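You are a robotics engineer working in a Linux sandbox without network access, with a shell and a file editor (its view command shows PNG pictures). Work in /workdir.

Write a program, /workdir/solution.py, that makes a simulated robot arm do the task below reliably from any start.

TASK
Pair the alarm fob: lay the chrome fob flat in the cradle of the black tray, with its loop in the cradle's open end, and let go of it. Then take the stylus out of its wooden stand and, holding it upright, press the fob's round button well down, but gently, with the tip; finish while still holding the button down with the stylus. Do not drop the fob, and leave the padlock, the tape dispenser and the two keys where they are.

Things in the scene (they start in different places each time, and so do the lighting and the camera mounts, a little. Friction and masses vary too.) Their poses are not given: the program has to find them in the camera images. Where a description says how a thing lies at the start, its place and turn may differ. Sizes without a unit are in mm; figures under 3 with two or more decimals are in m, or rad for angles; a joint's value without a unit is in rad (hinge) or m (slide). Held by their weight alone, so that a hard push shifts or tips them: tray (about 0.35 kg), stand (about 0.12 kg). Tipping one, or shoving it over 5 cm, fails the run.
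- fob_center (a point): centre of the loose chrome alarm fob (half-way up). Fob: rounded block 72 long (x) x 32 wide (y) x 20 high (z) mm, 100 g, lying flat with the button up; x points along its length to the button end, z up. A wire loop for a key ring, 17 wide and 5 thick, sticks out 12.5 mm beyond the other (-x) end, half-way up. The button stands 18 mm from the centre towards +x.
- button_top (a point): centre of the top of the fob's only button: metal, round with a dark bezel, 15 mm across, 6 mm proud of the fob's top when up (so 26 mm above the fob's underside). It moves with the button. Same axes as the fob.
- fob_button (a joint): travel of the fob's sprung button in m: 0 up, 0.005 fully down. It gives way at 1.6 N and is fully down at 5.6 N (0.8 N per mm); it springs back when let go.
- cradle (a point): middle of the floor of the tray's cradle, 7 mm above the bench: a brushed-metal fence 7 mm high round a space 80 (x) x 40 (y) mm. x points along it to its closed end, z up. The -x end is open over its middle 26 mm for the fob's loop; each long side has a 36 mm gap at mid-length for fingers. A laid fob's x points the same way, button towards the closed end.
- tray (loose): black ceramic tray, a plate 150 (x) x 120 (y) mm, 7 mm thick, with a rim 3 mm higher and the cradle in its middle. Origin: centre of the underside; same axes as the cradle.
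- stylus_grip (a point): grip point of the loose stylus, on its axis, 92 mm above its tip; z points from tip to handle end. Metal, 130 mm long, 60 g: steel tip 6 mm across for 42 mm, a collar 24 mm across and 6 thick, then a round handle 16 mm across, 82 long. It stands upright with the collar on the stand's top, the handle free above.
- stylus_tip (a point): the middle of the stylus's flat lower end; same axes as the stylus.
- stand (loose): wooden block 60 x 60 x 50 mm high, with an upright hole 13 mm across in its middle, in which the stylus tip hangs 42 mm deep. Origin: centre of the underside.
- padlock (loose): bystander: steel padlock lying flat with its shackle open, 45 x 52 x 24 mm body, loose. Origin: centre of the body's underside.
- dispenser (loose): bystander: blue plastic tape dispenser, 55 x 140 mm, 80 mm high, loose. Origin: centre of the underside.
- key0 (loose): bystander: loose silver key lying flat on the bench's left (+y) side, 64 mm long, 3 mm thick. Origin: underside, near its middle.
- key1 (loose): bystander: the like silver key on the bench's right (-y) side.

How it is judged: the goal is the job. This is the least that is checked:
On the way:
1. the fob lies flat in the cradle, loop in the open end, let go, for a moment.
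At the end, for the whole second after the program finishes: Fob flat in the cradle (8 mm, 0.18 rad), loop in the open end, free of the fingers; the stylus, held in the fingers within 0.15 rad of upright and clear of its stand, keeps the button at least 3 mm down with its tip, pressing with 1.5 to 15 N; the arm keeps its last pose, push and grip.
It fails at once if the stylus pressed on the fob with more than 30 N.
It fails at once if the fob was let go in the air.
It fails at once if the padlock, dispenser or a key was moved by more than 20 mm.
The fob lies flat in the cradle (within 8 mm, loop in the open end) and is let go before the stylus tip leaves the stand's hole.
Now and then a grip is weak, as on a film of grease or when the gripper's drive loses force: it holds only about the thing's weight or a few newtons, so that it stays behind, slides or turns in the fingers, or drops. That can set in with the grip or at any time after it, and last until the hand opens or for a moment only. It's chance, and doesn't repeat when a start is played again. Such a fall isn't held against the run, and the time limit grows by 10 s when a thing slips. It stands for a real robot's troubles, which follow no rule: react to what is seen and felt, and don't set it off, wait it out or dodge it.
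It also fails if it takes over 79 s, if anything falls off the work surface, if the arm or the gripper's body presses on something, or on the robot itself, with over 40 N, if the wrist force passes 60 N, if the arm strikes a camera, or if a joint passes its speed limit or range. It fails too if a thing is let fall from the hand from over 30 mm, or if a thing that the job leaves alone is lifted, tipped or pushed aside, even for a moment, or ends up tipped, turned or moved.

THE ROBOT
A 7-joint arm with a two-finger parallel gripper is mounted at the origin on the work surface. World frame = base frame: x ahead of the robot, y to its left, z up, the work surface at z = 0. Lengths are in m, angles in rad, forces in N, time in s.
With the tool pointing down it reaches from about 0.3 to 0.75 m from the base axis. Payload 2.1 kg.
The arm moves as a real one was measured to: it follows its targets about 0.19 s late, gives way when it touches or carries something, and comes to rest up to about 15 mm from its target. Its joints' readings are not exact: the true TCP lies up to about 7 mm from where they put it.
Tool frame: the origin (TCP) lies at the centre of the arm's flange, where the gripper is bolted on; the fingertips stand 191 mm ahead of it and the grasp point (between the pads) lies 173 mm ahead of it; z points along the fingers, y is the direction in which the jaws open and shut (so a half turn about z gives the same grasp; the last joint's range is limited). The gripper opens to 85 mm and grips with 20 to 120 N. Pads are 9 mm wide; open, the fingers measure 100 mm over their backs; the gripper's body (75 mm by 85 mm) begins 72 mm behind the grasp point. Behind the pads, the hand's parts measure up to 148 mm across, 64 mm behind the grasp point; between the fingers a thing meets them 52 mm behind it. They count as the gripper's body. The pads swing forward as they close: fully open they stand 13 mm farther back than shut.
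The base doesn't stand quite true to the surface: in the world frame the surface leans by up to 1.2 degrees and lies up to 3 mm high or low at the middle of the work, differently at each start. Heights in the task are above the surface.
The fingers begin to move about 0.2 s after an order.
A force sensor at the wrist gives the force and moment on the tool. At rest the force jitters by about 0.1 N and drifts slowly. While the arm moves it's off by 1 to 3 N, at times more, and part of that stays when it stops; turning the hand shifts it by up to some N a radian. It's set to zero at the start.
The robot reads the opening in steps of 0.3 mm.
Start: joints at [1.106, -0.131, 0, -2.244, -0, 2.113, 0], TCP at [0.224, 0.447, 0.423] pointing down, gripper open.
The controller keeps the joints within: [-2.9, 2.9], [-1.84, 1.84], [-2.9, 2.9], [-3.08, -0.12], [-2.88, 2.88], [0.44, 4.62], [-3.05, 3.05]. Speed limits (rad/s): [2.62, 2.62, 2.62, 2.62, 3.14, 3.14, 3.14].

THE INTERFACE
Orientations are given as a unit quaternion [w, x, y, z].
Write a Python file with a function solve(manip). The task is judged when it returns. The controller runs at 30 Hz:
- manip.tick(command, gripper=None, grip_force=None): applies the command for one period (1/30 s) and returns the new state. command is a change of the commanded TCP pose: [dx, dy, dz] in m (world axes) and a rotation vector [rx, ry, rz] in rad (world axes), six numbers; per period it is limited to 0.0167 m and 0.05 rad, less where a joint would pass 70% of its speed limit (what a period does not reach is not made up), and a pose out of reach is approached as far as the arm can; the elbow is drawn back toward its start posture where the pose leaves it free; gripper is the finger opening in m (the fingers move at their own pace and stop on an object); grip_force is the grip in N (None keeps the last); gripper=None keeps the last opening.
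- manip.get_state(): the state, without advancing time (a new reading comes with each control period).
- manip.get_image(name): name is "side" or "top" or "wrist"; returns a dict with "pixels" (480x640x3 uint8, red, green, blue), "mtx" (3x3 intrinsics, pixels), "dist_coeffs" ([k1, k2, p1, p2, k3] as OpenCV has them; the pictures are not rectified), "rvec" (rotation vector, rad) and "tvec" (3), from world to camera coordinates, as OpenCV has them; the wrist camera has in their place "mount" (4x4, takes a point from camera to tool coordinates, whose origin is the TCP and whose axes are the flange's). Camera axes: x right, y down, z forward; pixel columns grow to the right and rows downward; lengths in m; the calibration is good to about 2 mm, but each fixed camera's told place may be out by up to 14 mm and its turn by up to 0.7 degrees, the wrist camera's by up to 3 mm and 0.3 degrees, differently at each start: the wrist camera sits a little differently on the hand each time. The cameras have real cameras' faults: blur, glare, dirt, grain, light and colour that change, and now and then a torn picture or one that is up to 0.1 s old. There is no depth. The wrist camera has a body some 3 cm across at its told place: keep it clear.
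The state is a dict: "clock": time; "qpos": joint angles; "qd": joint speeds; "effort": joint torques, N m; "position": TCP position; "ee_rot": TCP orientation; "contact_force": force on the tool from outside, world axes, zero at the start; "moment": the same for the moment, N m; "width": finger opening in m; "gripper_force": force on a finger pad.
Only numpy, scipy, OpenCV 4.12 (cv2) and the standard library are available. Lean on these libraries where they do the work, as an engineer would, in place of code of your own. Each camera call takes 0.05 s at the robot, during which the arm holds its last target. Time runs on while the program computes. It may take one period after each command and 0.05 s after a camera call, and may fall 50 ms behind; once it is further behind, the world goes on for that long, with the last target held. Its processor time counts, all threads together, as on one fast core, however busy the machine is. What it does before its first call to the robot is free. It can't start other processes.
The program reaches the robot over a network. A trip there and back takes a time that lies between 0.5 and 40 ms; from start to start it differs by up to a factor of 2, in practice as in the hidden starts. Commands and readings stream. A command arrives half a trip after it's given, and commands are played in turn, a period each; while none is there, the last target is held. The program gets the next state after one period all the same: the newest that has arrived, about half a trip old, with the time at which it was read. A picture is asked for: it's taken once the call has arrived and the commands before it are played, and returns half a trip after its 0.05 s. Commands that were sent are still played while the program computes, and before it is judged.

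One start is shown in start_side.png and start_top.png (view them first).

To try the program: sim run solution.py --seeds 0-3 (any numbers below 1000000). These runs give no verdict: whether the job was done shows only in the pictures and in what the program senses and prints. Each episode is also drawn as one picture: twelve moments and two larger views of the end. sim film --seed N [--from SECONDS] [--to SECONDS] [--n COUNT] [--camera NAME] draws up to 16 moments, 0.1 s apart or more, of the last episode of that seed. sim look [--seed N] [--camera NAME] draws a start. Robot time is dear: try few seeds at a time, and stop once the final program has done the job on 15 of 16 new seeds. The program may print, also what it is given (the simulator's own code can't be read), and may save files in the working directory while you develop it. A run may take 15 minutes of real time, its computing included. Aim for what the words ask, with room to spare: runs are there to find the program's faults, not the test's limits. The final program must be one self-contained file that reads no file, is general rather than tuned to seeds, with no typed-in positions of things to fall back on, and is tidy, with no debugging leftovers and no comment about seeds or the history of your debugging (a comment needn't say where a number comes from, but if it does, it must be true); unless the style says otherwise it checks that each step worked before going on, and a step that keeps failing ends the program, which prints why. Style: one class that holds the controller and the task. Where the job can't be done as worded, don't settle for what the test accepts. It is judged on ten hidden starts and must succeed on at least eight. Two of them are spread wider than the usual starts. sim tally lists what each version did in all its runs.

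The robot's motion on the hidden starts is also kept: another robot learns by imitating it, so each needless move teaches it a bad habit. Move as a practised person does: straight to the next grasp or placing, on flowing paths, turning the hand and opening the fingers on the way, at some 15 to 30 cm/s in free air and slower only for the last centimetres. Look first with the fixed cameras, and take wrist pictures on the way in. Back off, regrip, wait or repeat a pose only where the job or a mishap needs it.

View /workdir/start_side.png

View /workdir/start_top.png

```bash
cd /workdir; ls -la; sim --help; nproc; python3 -c "import cv2,scipy,numpy;print(cv2.__version__,scipy.__version__,numpy.__version__)"
```

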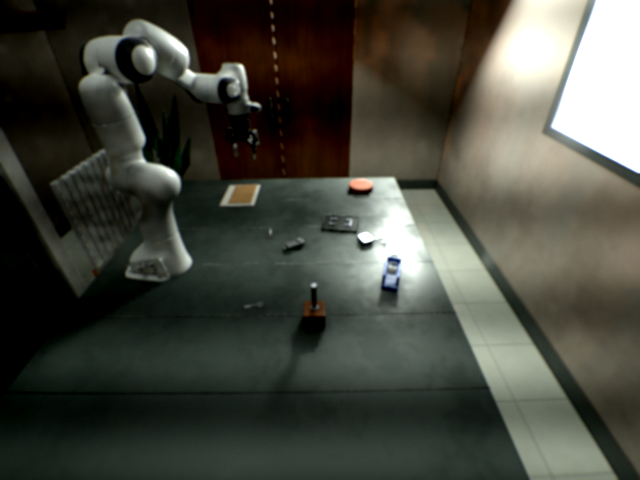

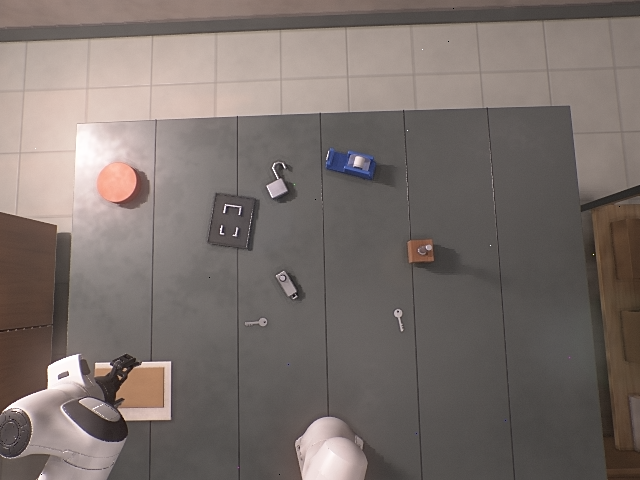

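```text
total 672
drwxr-xr-x  3 agent agent   4096 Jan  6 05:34 .
drwxr-xr-x 23 root  root    4096 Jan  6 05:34 ..
drwxr-xr-x  2 agent agent   4096 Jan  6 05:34 pics
-rw-r--r--  1 agent agent 333246 Jan  1  1970 start_side.png
-rw-r--r--  1 agent agent 338794 Jan  1  1970 start_top.png
usage: sim [-h] {run,look,film,tally} ...

positional arguments:
  {run,look,film,tally}

options:
  -h, --help            show this help message and exit
4
4.12.0 1.16.1 2.3.5
```

```bash
cd /workdir; for c in run look film tally; do sim $c --help; done; ls pics; sim look --seed 1; ls pics
```

```text
usage: sim run [-h] [--seeds SEEDS] [--film] program

positional arguments:
  program

options:
  -h, --help     show this help message and exit
  --seeds SEEDS
  --film
usage: sim look [-h] [--seed SEED] [--camera CAMERA]

options:
  -h, --help       show this help message and exit
  --seed SEED
  --camera CAMERA
usage: sim film [-h] [--seed SEED] [--from START] [--to STOP] [--n N]
                [--camera CAMERA]

options:
  -h, --help       show this help message and exit
  --seed SEED
  --from START
  --to STOP
  --n N
  --camera CAMERA
usage: sim tally [-h] [program]

positional arguments:
  program

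options:
  -h, --help  show this help message and exit
picture: /workdir/pics/look_1.png
look_1.png
```

```bash
cd /workdir; mkdir -p data; cat > cap.py <<'E'
import pickle, os, time, numpy as np
def solve(m):
    s=m.get_state()
    d={'state':s}
    for n in ['top','side','wrist']:
        d[n]=[m.get_image(n) for _ in range(2)]
    k=len(os.listdir('/workdir/data'))
    pickle.dump(d,open('/workdir/data/cap_%d.pkl'%int(time.time()*1000),'wb'))
    np.set_printoptions(precision=4,suppress=True)
    print(s)
    for n in ['top','side','wrist']:
        print(n,{k:v for k,v in d[n][0].items() if k!='pixels'})
E
time sim run cap.py --seeds 0-1; ls data pics
```

View /workdir/pics/look_1.png

```text
seed 0: ran (1.67 s)
  peaks (forces smoothed over 0.04 s; joint_speed as a share of its limit): {'wrist_N': 0.04, 'joint_speed': 0.0}
  printed:
    {'clock': 0.0, 'qpos': array([ 1.106 , -0.1316, -0.    , -2.2429,  0.    ,  2.1128,  0.    ]), 'qd': array([-0.0007, -0.0006, -0.0005,  0.0005,  0.0005,  0.0009,  0.0004]), 'effort': array([ -0.1907, -26.3457,  -0.2456,  22.8625,   0.6685,   2.3099,
             0.0277]), 'position': array([0.2242, 0.4471, 0.4234]), 'ee_rot': array([-0.0004,  0.851 ,  0.5252,  0.0007]), 'contact_force': array([0., 0., 0.]), 'moment': array([-0.0017, -0.0011, -0.0025]), 'gripper_force': 0.0, 'width': 0.08534599999999999}
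    top {'mtx': array([[432.1133,   0.    , 324.1533],
           [  0.    , 431.5667, 239.7867],
           [  0.    ,   0.    ,   1.    ]]), 'dist_coeffs': array([-0.0562,  0.0644,  0.0006,  0.0008, -0.0208]), 'rvec': array([ 2.1283, -2.1577,  0.1441]), 'tvec': array([-0.0149,  0.581 ,  1.1498])}
    side {'mtx': array([[333.4286,   0.    , 322.3571],
           [  0.    , 333.4286, 248.0714],
           [  0.    ,   0.    ,   1.    ]]), 'dist_coeffs': array([-0.0317,  0.    ,  0.    ,  0.    ,  0.    ]), 'rvec': array([ 2.1428, -0.0251,  0.0153]), 'tvec': array([-0.5689,  0.0685,  1.1906])}
    wrist {'mtx': array([[492.4,   0. , 318.6],
           [  0. , 492.4, 200.5],
           [  0. ,   0. ,   1. ]]), 'dist_coeffs': array([ 0.16, -0.22,  0.  ,  0.  ,  0.  ]), 'mount': array([[-0.0004,  0.9615,  0.2748, -0.078 ],
           [-1.    , -0.0005,  0.0002, -0.0187],
           [ 0.0003, -0.2748,  0.9615,  0.0208],
           [ 0.    ,  0.    ,  0.    ,  1.    ]])}
seed 1: ran (1.67 s)
  peaks (forces smoothed over 0.04 s; joint_speed as a share of its limit): {'wrist_N': 0.04, 'joint_speed': 0.0}
  printed:
    {'clock': 0.0, 'qpos': array([ 1.106 , -0.1316,  0.    , -2.2429,  0.    ,  2.1129, -0.    ]), 'qd': array([-0.0005, -0.0004,  0.0007,  0.0003,  0.0005,  0.0005,  0.0002]), 'effort': array([ -0.4318, -25.8036,  -0.5035,  23.0699,   0.7178,   2.3687,
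             0.0264]), 'position': array([0.2242, 0.4471, 0.4234]), 'ee_rot': array([-0.0004,  0.851 ,  0.5252,  0.0007]), 'contact_force': array([0., 0., 0.]), 'moment': array([ 0.0025, -0.0058,  0.0017]), 'gripper_force': 0.0, 'width': 0.08534599999999999}
    top {'mtx': array([[432.1133,   0.    , 324.1533],
           [  0.    , 431.5667, 239.7867],
           [  0.    ,   0.    ,   1.    ]]), 'dist_coeffs': array([-0.0562,  0.0644,  0.0006,  0.0008, -0.0208]), 'rvec': array([ 2.1258, -2.1695,  0.1401]), 'tvec': array([0.0137, 0.5676, 1.1691])}
    side {'mtx': array([[333.4286,   0.    , 322.3571],
           [  0.    , 333.4286, 248.0714],
           [  0.    ,   0.    ,   1.    ]]), 'dist_coeffs': array([-0.0317,  0.    ,  0.    ,  0.    ,  0.    ]), 'rvec': array([ 2.1719, -0.0755, -0.0199]), 'tvec': array([-0.5687,  0.0936,  1.1911])}
    wrist {'mtx': array([[492.4,   0. , 318.6],
           [  0. , 492.4, 200.5],
           [  0. ,   0. ,   1. ]]), 'dist_coeffs': array([ 0.16, -0.22,  0.  ,  0.  ,  0.  ]), 'mount': array([[-0.0004,  0.9615,  0.2748, -0.078 ],
           [-1.    , -0.0005,  0.0002, -0.0187],
           [ 0.0003, -0.2748,  0.9615,  0.0208],
           [ 0.    ,  0.    ,  0.    ,  1.    ]])}
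2 run
data:
cap_1799213687128.pkl
cap_1799213687644.pkl

pics:
look_1.png

real	0m3.897s
user	0m0.030s
sys	0m0.000s
```

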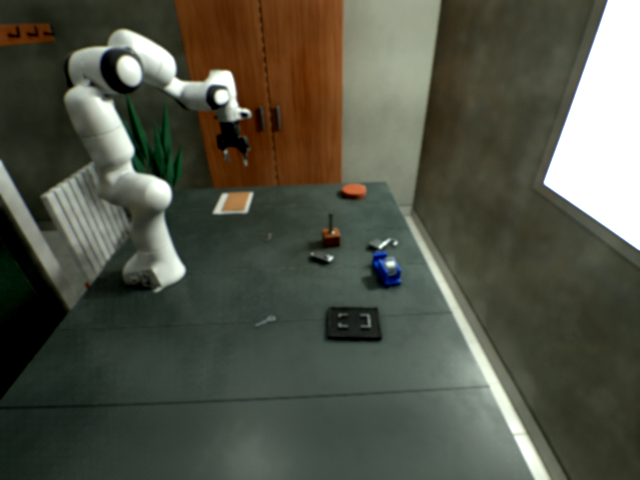

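```bash
cd /workdir; sed -i '/print/d;/^    for n in .*:$/{x;s/^/x/;/xx/{x;d};x}' cap.py; cat cap.py; rm data/*; for s in $(seq 0 23); do sim run cap.py --seeds $s >/dev/null; mv data/cap_*.pkl data/s$s.pkl; done; ls data
cat > mont.py <<'E'
import pickle,cv2,numpy as np
for p in range(2):
    ims=[]
    for s in range(12*p,12*p+12):
        d=pickle.load(open(f'data/s{s}.pkl','rb'))
        im=d['top'][0]['pixels'][80:380,120:540,::-1].copy()
        cv2.putText(im,str(s),(5,20),0,.7,(0,255,255),2)
        ims.append(im)
    cv2.imwrite(f'pics/m{p}.png',np.vstack([np.hstack(ims[i*4:i*4+4]) for i in range(3)]))
E
python3 mont.py
```

View /workdir/pics/m0.png

View /workdir/pics/m1.png

```text
import pickle, os, time, numpy as np
def solve(m):
    s=m.get_state()
    d={'state':s}
    for n in ['top','side','wrist']:
        d[n]=[m.get_image(n) for _ in range(2)]
    k=len(os.listdir('/workdir/data'))
    pickle.dump(d,open('/workdir/data/cap_%d.pkl'%int(time.time()*1000),'wb'))
s0.pkl
s1.pkl
s10.pkl
s11.pkl
s12.pkl
s13.pkl
s14.pkl
s15.pkl
s16.pkl
s17.pkl
s18.pkl
s19.pkl
s2.pkl
s20.pkl
s21.pkl
s22.pkl
s23.pkl
s3.pkl
s4.pkl
s5.pkl
s6.pkl
s7.pkl
s8.pkl
s9.pkl
```

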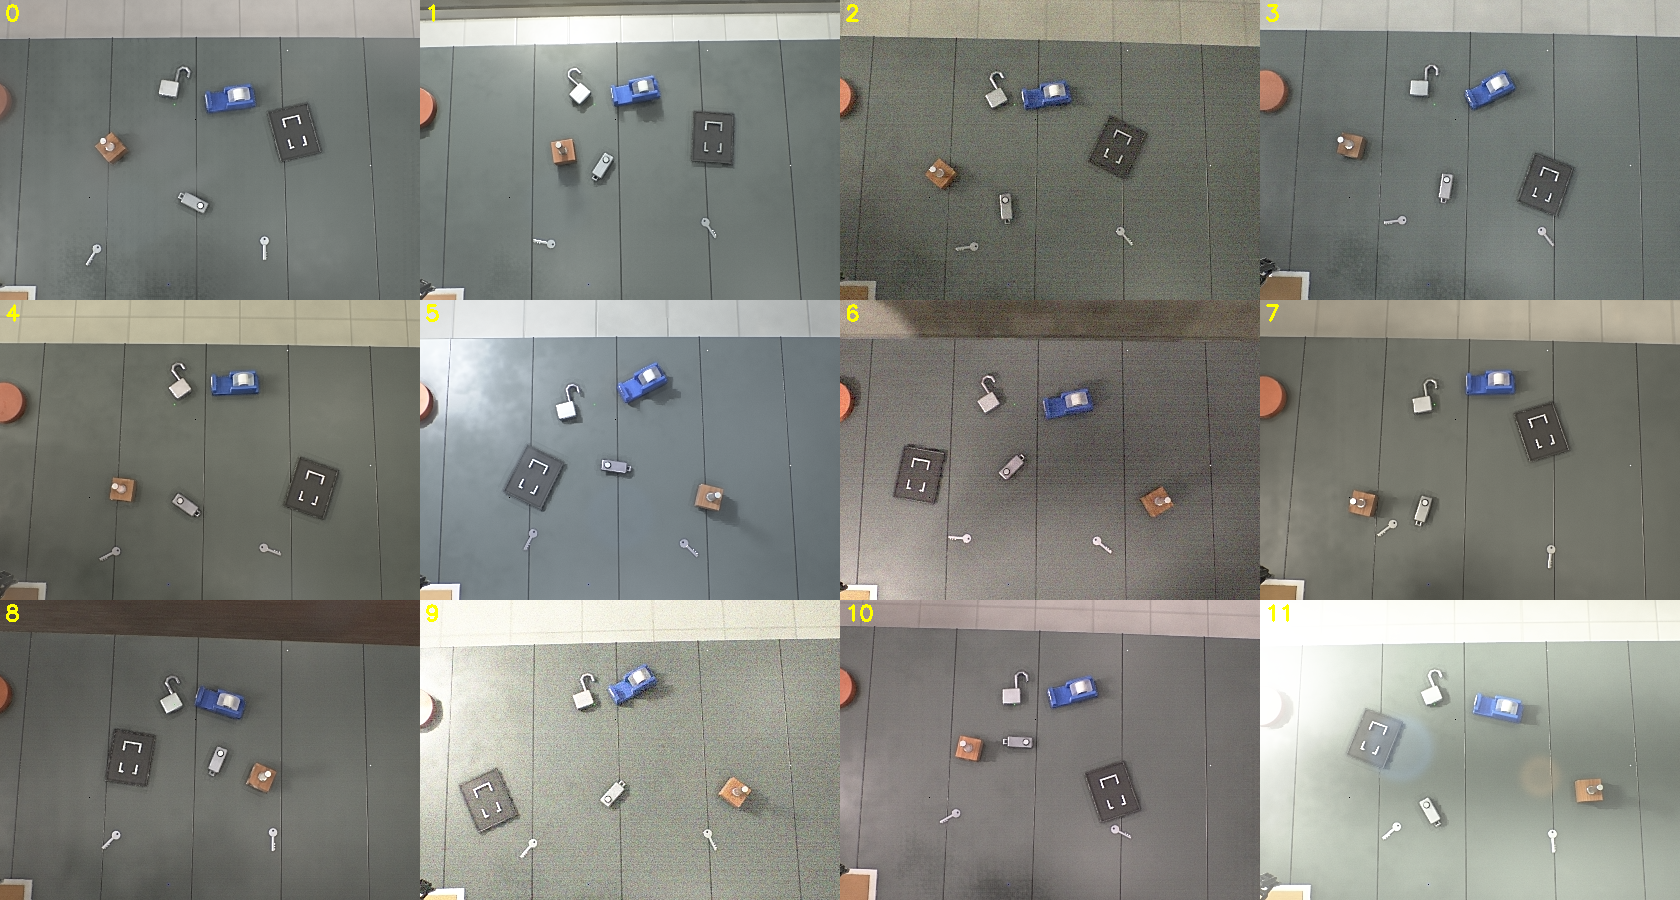

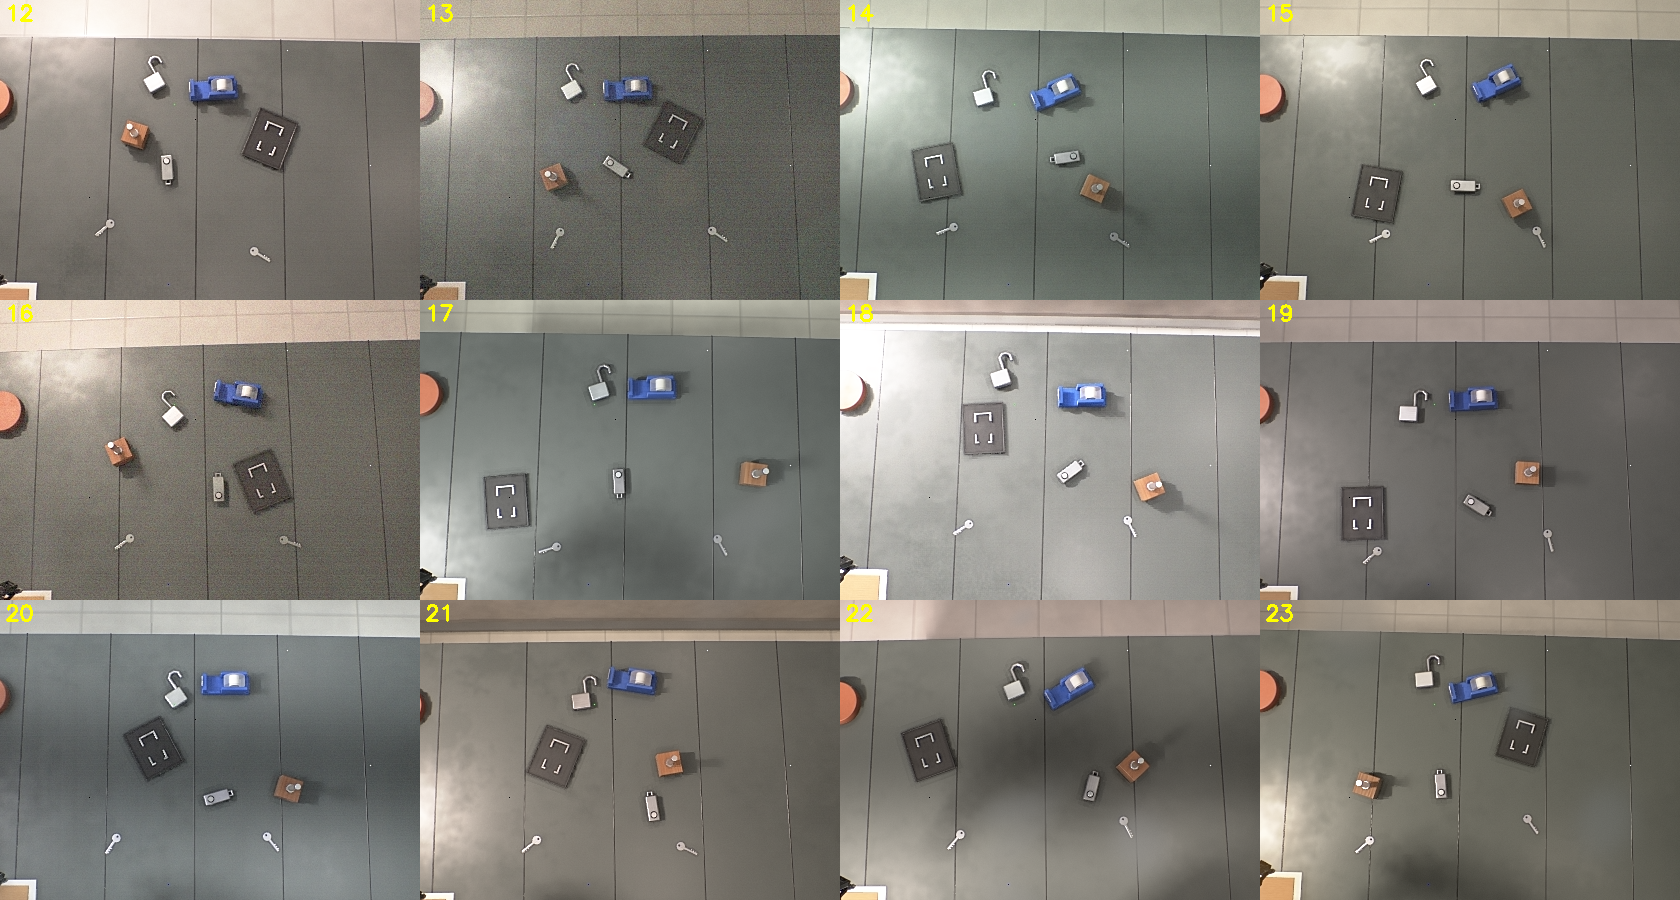

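```bash
cd /workdir; cat > t.py <<'E'
import pickle,cv2,numpy as np
ims=[]
for s in [0,2,11,18]:
    d=pickle.load(open(f'data/s{s}.pkl','rb'))
    ims.append(d['wrist'][0]['pixels'][:,:,::-1])
cv2.imwrite('pics/a.png',np.vstack([np.hstack(ims[:2]),np.hstack(ims[2:])]))
ims=[]
for s in [0,2,11,16]:
    d=pickle.load(open(f'data/s{s}.pkl','rb'))
    ims.append(cv2.resize(d['top'][0]['pixels'][170:320,200:470,::-1],None,fx=3.4,fy=3.4,interpolation=cv2.INTER_CUBIC))
cv2.imwrite('pics/b.png',np.vstack([np.hstack(ims[:2]),np.hstack(ims[2:])]))
for s in range(6):
    d=pickle.load(open(f'data/s{s}.pkl','rb'))
    for n in ['top','side']:
        R=cv2.Rodrigues(d[n][0]['rvec'])[0]; print(n,-R.T@d[n][0]['tvec'],end=' ')
    print(d['wrist'][0]['mount'][:3,3])
E
python3 t.py
```

View /workdir/pics/a.png

View /workdir/pics/b.png

```text
top [ 0.4106641  -0.03224407  1.22071608] side [ 0.54470685 -0.97731276  0.70292491] [-0.07798353 -0.01867908  0.02076188]
top [ 0.40328756 -0.00370916  1.23553246] side [ 0.55629728 -0.95513367  0.72743946] [-0.07798381 -0.01867673  0.02076023]
top [ 0.39689987 -0.00923006  1.24607717] side [ 0.54013481 -0.95737314  0.73577116] [-0.07798082 -0.01867325  0.02075862]
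top [ 0.38869909 -0.01539207  1.24076162] side [ 0.50972005 -0.94199679  0.70682009] [-0.0779832  -0.01867736  0.02076081]
top [ 0.40005717 -0.01496717  1.23775843] side [ 0.568282   -0.98319818  0.74749798] [-0.07798468 -0.01867689  0.02076012]
top [ 0.39739837 -0.01683803  1.22204462] side [ 0.52315064 -0.972526    0.71894733] [-0.07798067 -0.01867474  0.02075966]
```

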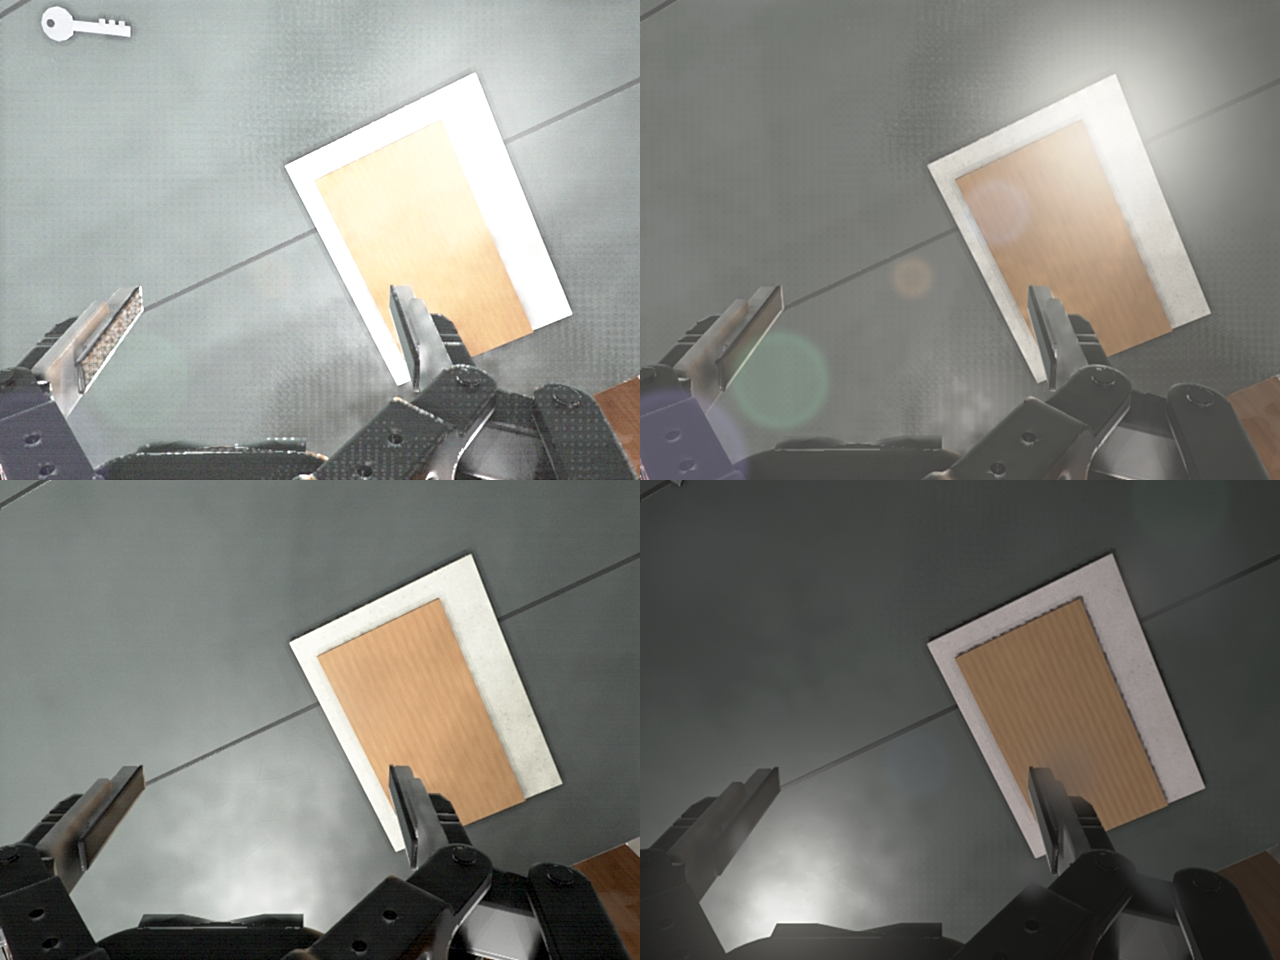

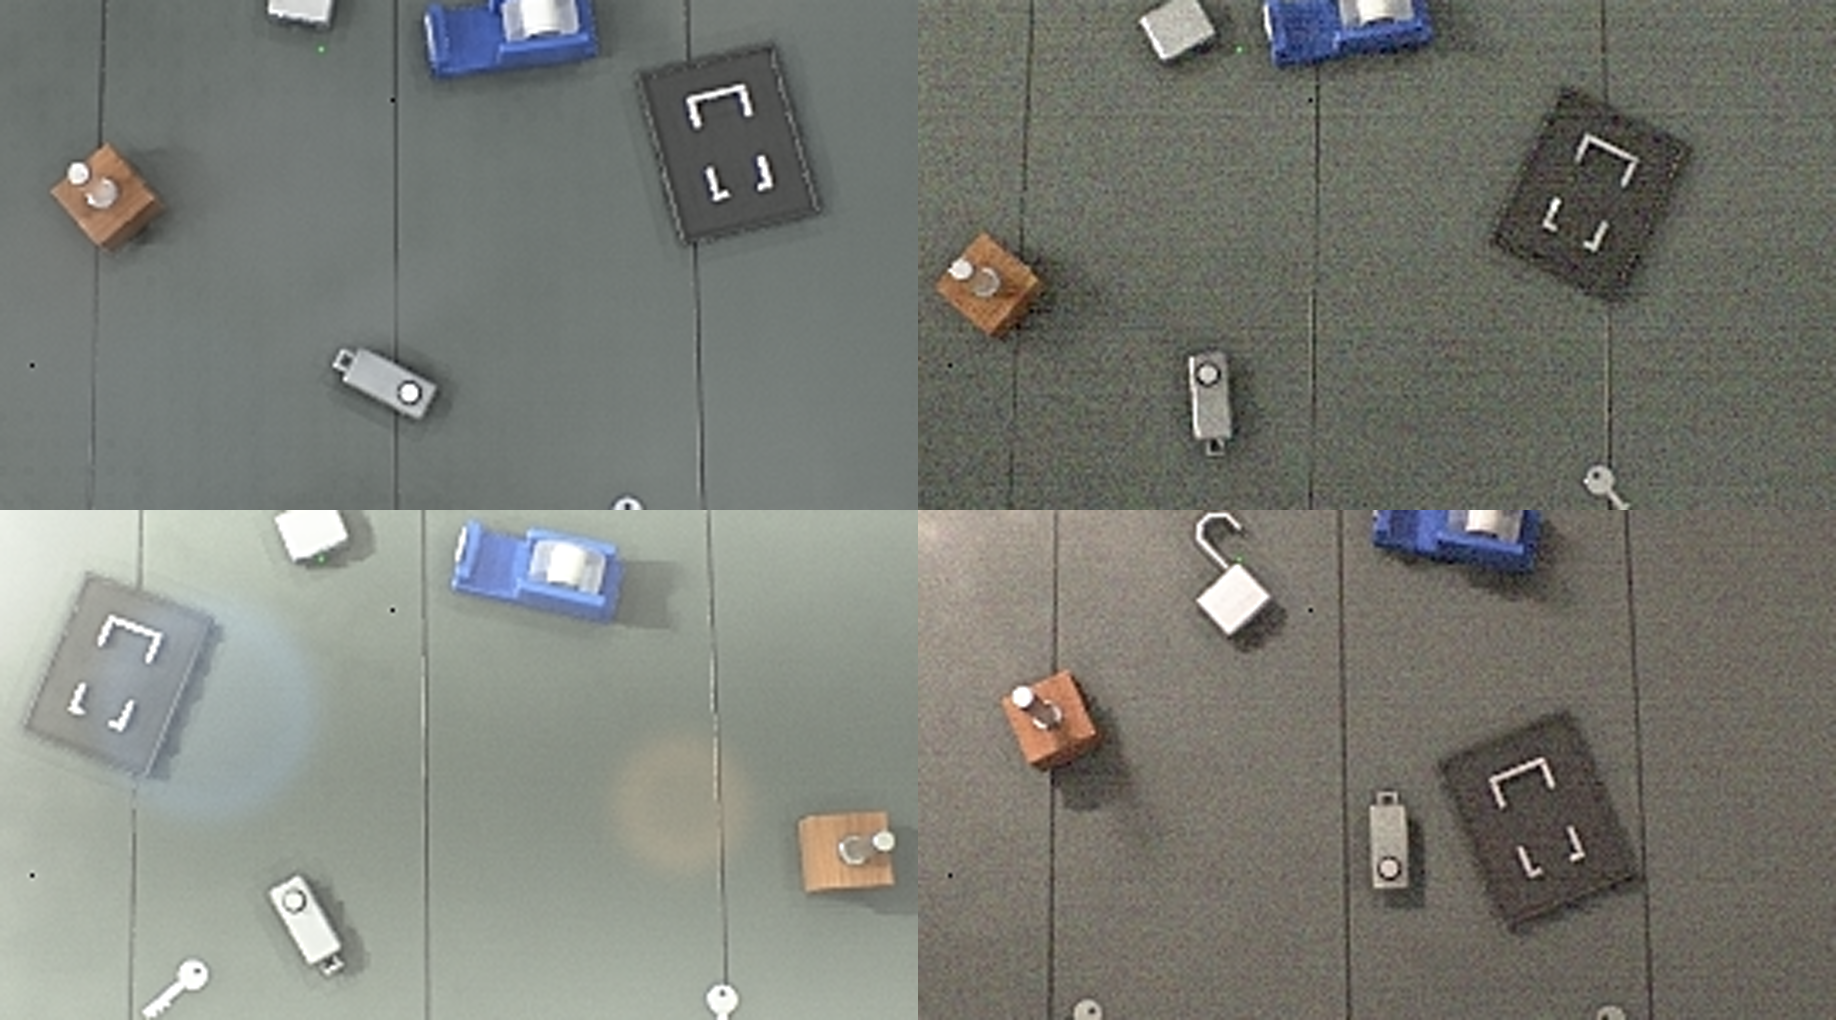

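```bash
cd /workdir; cat > det.py <<'E'
import cv2,numpy as np,pickle,time
CELL=0.002; X0,X1,Y0,Y1=0.22,0.82,-0.48,0.48
def proj(im,P):
    R=cv2.Rodrigues(np.asarray(im['rvec'],float))[0]
    c=P@R.T+im['tvec']; x=c[...,0]/c[...,2]; y=c[...,1]/c[...,2]
    k1,k2,p1,p2,k3=im['dist_coeffs']; r=x*x+y*y; g=1+r*(k1+r*(k2+r*k3))
    K=im['mtx']
    return np.stack([K[0,0]*(x*g+2*p1*x*y+p2*(r+2*x*x))+K[0,2],K[1,1]*(y*g+p1*(r+2*y*y)+2*p2*x*y)+K[1,2]],-1)
def plan(im,z):
    xs,ys=np.meshgrid(np.arange(X0,X1,CELL),np.arange(Y0,Y1,CELL))
    uv=proj(im,np.stack([xs,ys,np.full_like(xs,z)],-1)).astype(np.float32)
    return cv2.remap(im['pixels'],uv,None,cv2.INTER_LINEAR,borderMode=cv2.BORDER_REPLICATE).astype(np.float32)
def box(x,y,cx,cy,lx,ly): return (abs(x-cx)<lx/2)&(abs(y-cy)<ly/2)
def fob(x,y):
    r=np.hypot(x-18,y)
    t=box(x,y,0,0,72,32)*1.0+0.7*(box(x,y,-42,0,12.5,17)&~box(x,y,-40.5,0,9,10))
    t[r<11]=-0.8; t[r<7.5]=1.4
    return t
def cradle(x,y):
    f=box(x,y,0,0,88,48)&~box(x,y,0,0,80,40)&(abs(x)>18)&~((x<0)&(abs(y)<13))
    return f*1.0-0.25*box(x,y,0,0,150,120)
def stand(x,y): return box(x,y,0,0,60,60)*1.0-0.7*(np.hypot(x,y)<12)
def hp(a): return cv2.GaussianBlur(a,(0,0),0.7)-cv2.GaussianBlur(a,(0,0),6)
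def find(img,fn,half,yaws,floor):
    n=int(half/2); g=(np.arange(-n*4,n*4+4)-1.5)*0.5
    X,Y=np.meshgrid(g,g); best=None; bs=None
    for a in yaws:
        c,s=np.cos(a),np.sin(a)
        t=cv2.resize(fn(c*X+s*Y,-s*X+c*Y).astype(np.float32),(2*n+1,2*n+1),interpolation=cv2.INTER_AREA)
        t=hp(t) if floor else t
        r=cv2.matchTemplate(img,t,cv2.TM_CCOEFF_NORMED)
        if best is None: best=r; bs=np.full(r.shape,a)
        else: bs[r>best]=a; best=np.maximum(best,r)
    j,i=np.unravel_index(best.argmax(),best.shape); sc=best[j,i]
    b=best.copy(); b[max(0,j-25):j+25,max(0,i-25):i+25]=0
    return np.array([X0+(i+n)*CELL,Y0+(j+n)*CELL,bs[j,i],sc,b.max()])
def detect(im):
    f=find(hp(plan(im,0.02).mean(2)),fob,54,np.arange(-np.pi,np.pi,np.pi/18),1)
    c=find(hp(plan(im,0.014).mean(2)),cradle,70,np.arange(-np.pi,np.pi,np.pi/24),1)
    p=plan(im,0.05); w=(p[...,0]-p[...,2])/(p.sum(2)+60)
    s=find(cv2.GaussianBlur(w,(0,0),1),stand,60,np.arange(0,np.pi/2,np.pi/18),0)
    return f,c,s
if __name__=='__main__':
    np.set_printoptions(precision=2,suppress=True,linewidth=200)
    for s in range(24):
        d=pickle.load(open(f'data/s{s}.pkl','rb')); t=time.time()
        print(s,*detect(d['top'][0]),round(time.time()-t,2))
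E
python3 det.py
```

```text
0 [ 0.47  0.01 -2.09  0.79  0.4 ] [ 0.66 -0.28  0.26  0.81  0.45] [0.62 0.23 0.7  0.88 0.37] 0.27
1 [ 0.56  0.06 -0.52  0.7   0.34] [ 0.63 -0.25 -0.13  0.79  0.44] [0.59 0.17 0.17 0.89 0.43] 0.26
2 [0.46 0.09 0.17 0.74 0.31] [ 0.63 -0.23 -0.39  0.73  0.44] [0.54 0.27 0.87 0.84 0.44] 0.27
3 [ 0.48  0.05 -0.17  0.77  0.35] [ 0.5  -0.23 -0.39  0.72  0.4 ] [0.59 0.32 1.22 0.87 0.43] 0.27
4 [0.45 0.05 0.87 0.73 0.35] [ 0.5  -0.3  -0.39  0.75  0.44] [0.49 0.23 1.4  0.89 0.52] 0.27
5 [0.55 0.01 1.4  0.71 0.38] [ 0.53  0.24 -0.52  0.7   0.4 ] [ 0.46 -0.25  1.4   0.88  0.53] 0.27
6 [0.56 0.07 2.27 0.74 0.42] [ 0.53  0.33 -0.13  0.73  0.4 ] [ 0.47 -0.34  0.52  0.84  0.37] 0.27
7 [ 0.44  0.11 -0.35  0.7   0.35] [ 0.67 -0.21  0.39  0.7   0.44] [0.44 0.27 1.4  0.85 0.45] 0.27
8 [ 0.58 -0.07 -0.35  0.79  0.44] [ 0.58  0.18 -0.13  0.83  0.46] [ 0.53 -0.2   1.22  0.88  0.42] 0.27
9 [0.5  0.03 2.44 0.72 0.35] [0.49 0.38 0.39 0.67 0.35] [ 0.49 -0.32  0.87  0.85  0.49] 0.27
10 [ 0.6   0.05 -1.57  0.66  0.41] [ 0.47 -0.22  0.39  0.78  0.41] [0.58 0.19 1.4  0.86 0.36] 0.27
11 [0.42 0.1  0.52 0.77 0.38] [ 0.63  0.26 -0.39  0.8   0.4 ] [ 0.47 -0.34  0.    0.86  0.47] 0.27
12 [ 0.56  0.09 -0.    0.7   0.33] [ 0.64 -0.2  -0.39  0.81  0.42] [0.64 0.18 1.22 0.84 0.38] 0.27
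13 [0.56 0.02 0.87 0.66 0.32] [ 0.67 -0.14 -0.52  0.83  0.41] [0.53 0.2  0.35 0.89 0.46] 0.27
14 [ 0.57 -0.07 -1.4   0.7   0.36] [0.51 0.3  0.26 0.76 0.39] [ 0.48 -0.15  1.22  0.91  0.37] 0.27
15 [0.49 0.01 1.57 0.73 0.33] [ 0.47  0.26 -0.13  0.77  0.39] [ 0.44 -0.14  0.52  0.91  0.4 ] 0.27
16 [ 0.5  -0.05 -3.14  0.74  0.36] [ 0.52 -0.17  0.39  0.76  0.41] [0.6  0.23 0.52 0.84 0.4 ] 0.27
17 [ 0.5   0.03 -0.    0.66  0.36] [0.43 0.35 0.13 0.69 0.37] [ 0.52 -0.34  0.    0.85  0.51] 0.26
18 [ 0.53 -0.06  2.27  0.7   0.36] [0.65 0.19 0.13 0.61 0.35] [ 0.48 -0.28  0.35  0.85  0.42] 0.26
19 [ 0.47 -0.05  1.05  0.7   0.34] [ 0.44  0.28 -0.    0.74  0.39] [ 0.55 -0.19  0.    0.88  0.52] 0.27
20 [ 0.46 -0.07  1.92  0.72  0.35] [0.6  0.11 0.52 0.83 0.42] [ 0.48 -0.28  1.4   0.84  0.46] 0.27
21 [ 0.46 -0.1  -2.97  0.74  0.36] [ 0.62  0.18 -0.39  0.77  0.39] [ 0.59 -0.15  0.17  0.87  0.46] 0.27
22 [ 0.49 -0.13  2.79  0.73  0.35] [0.61 0.33 0.39 0.69 0.39] [ 0.54 -0.24  0.7   0.85  0.46] 0.27
23 [ 0.48  0.05 -2.97  0.68  0.36] [ 0.63 -0.19 -0.26  0.79  0.45] [0.48 0.25 1.4  0.82 0.51] 0.27
```

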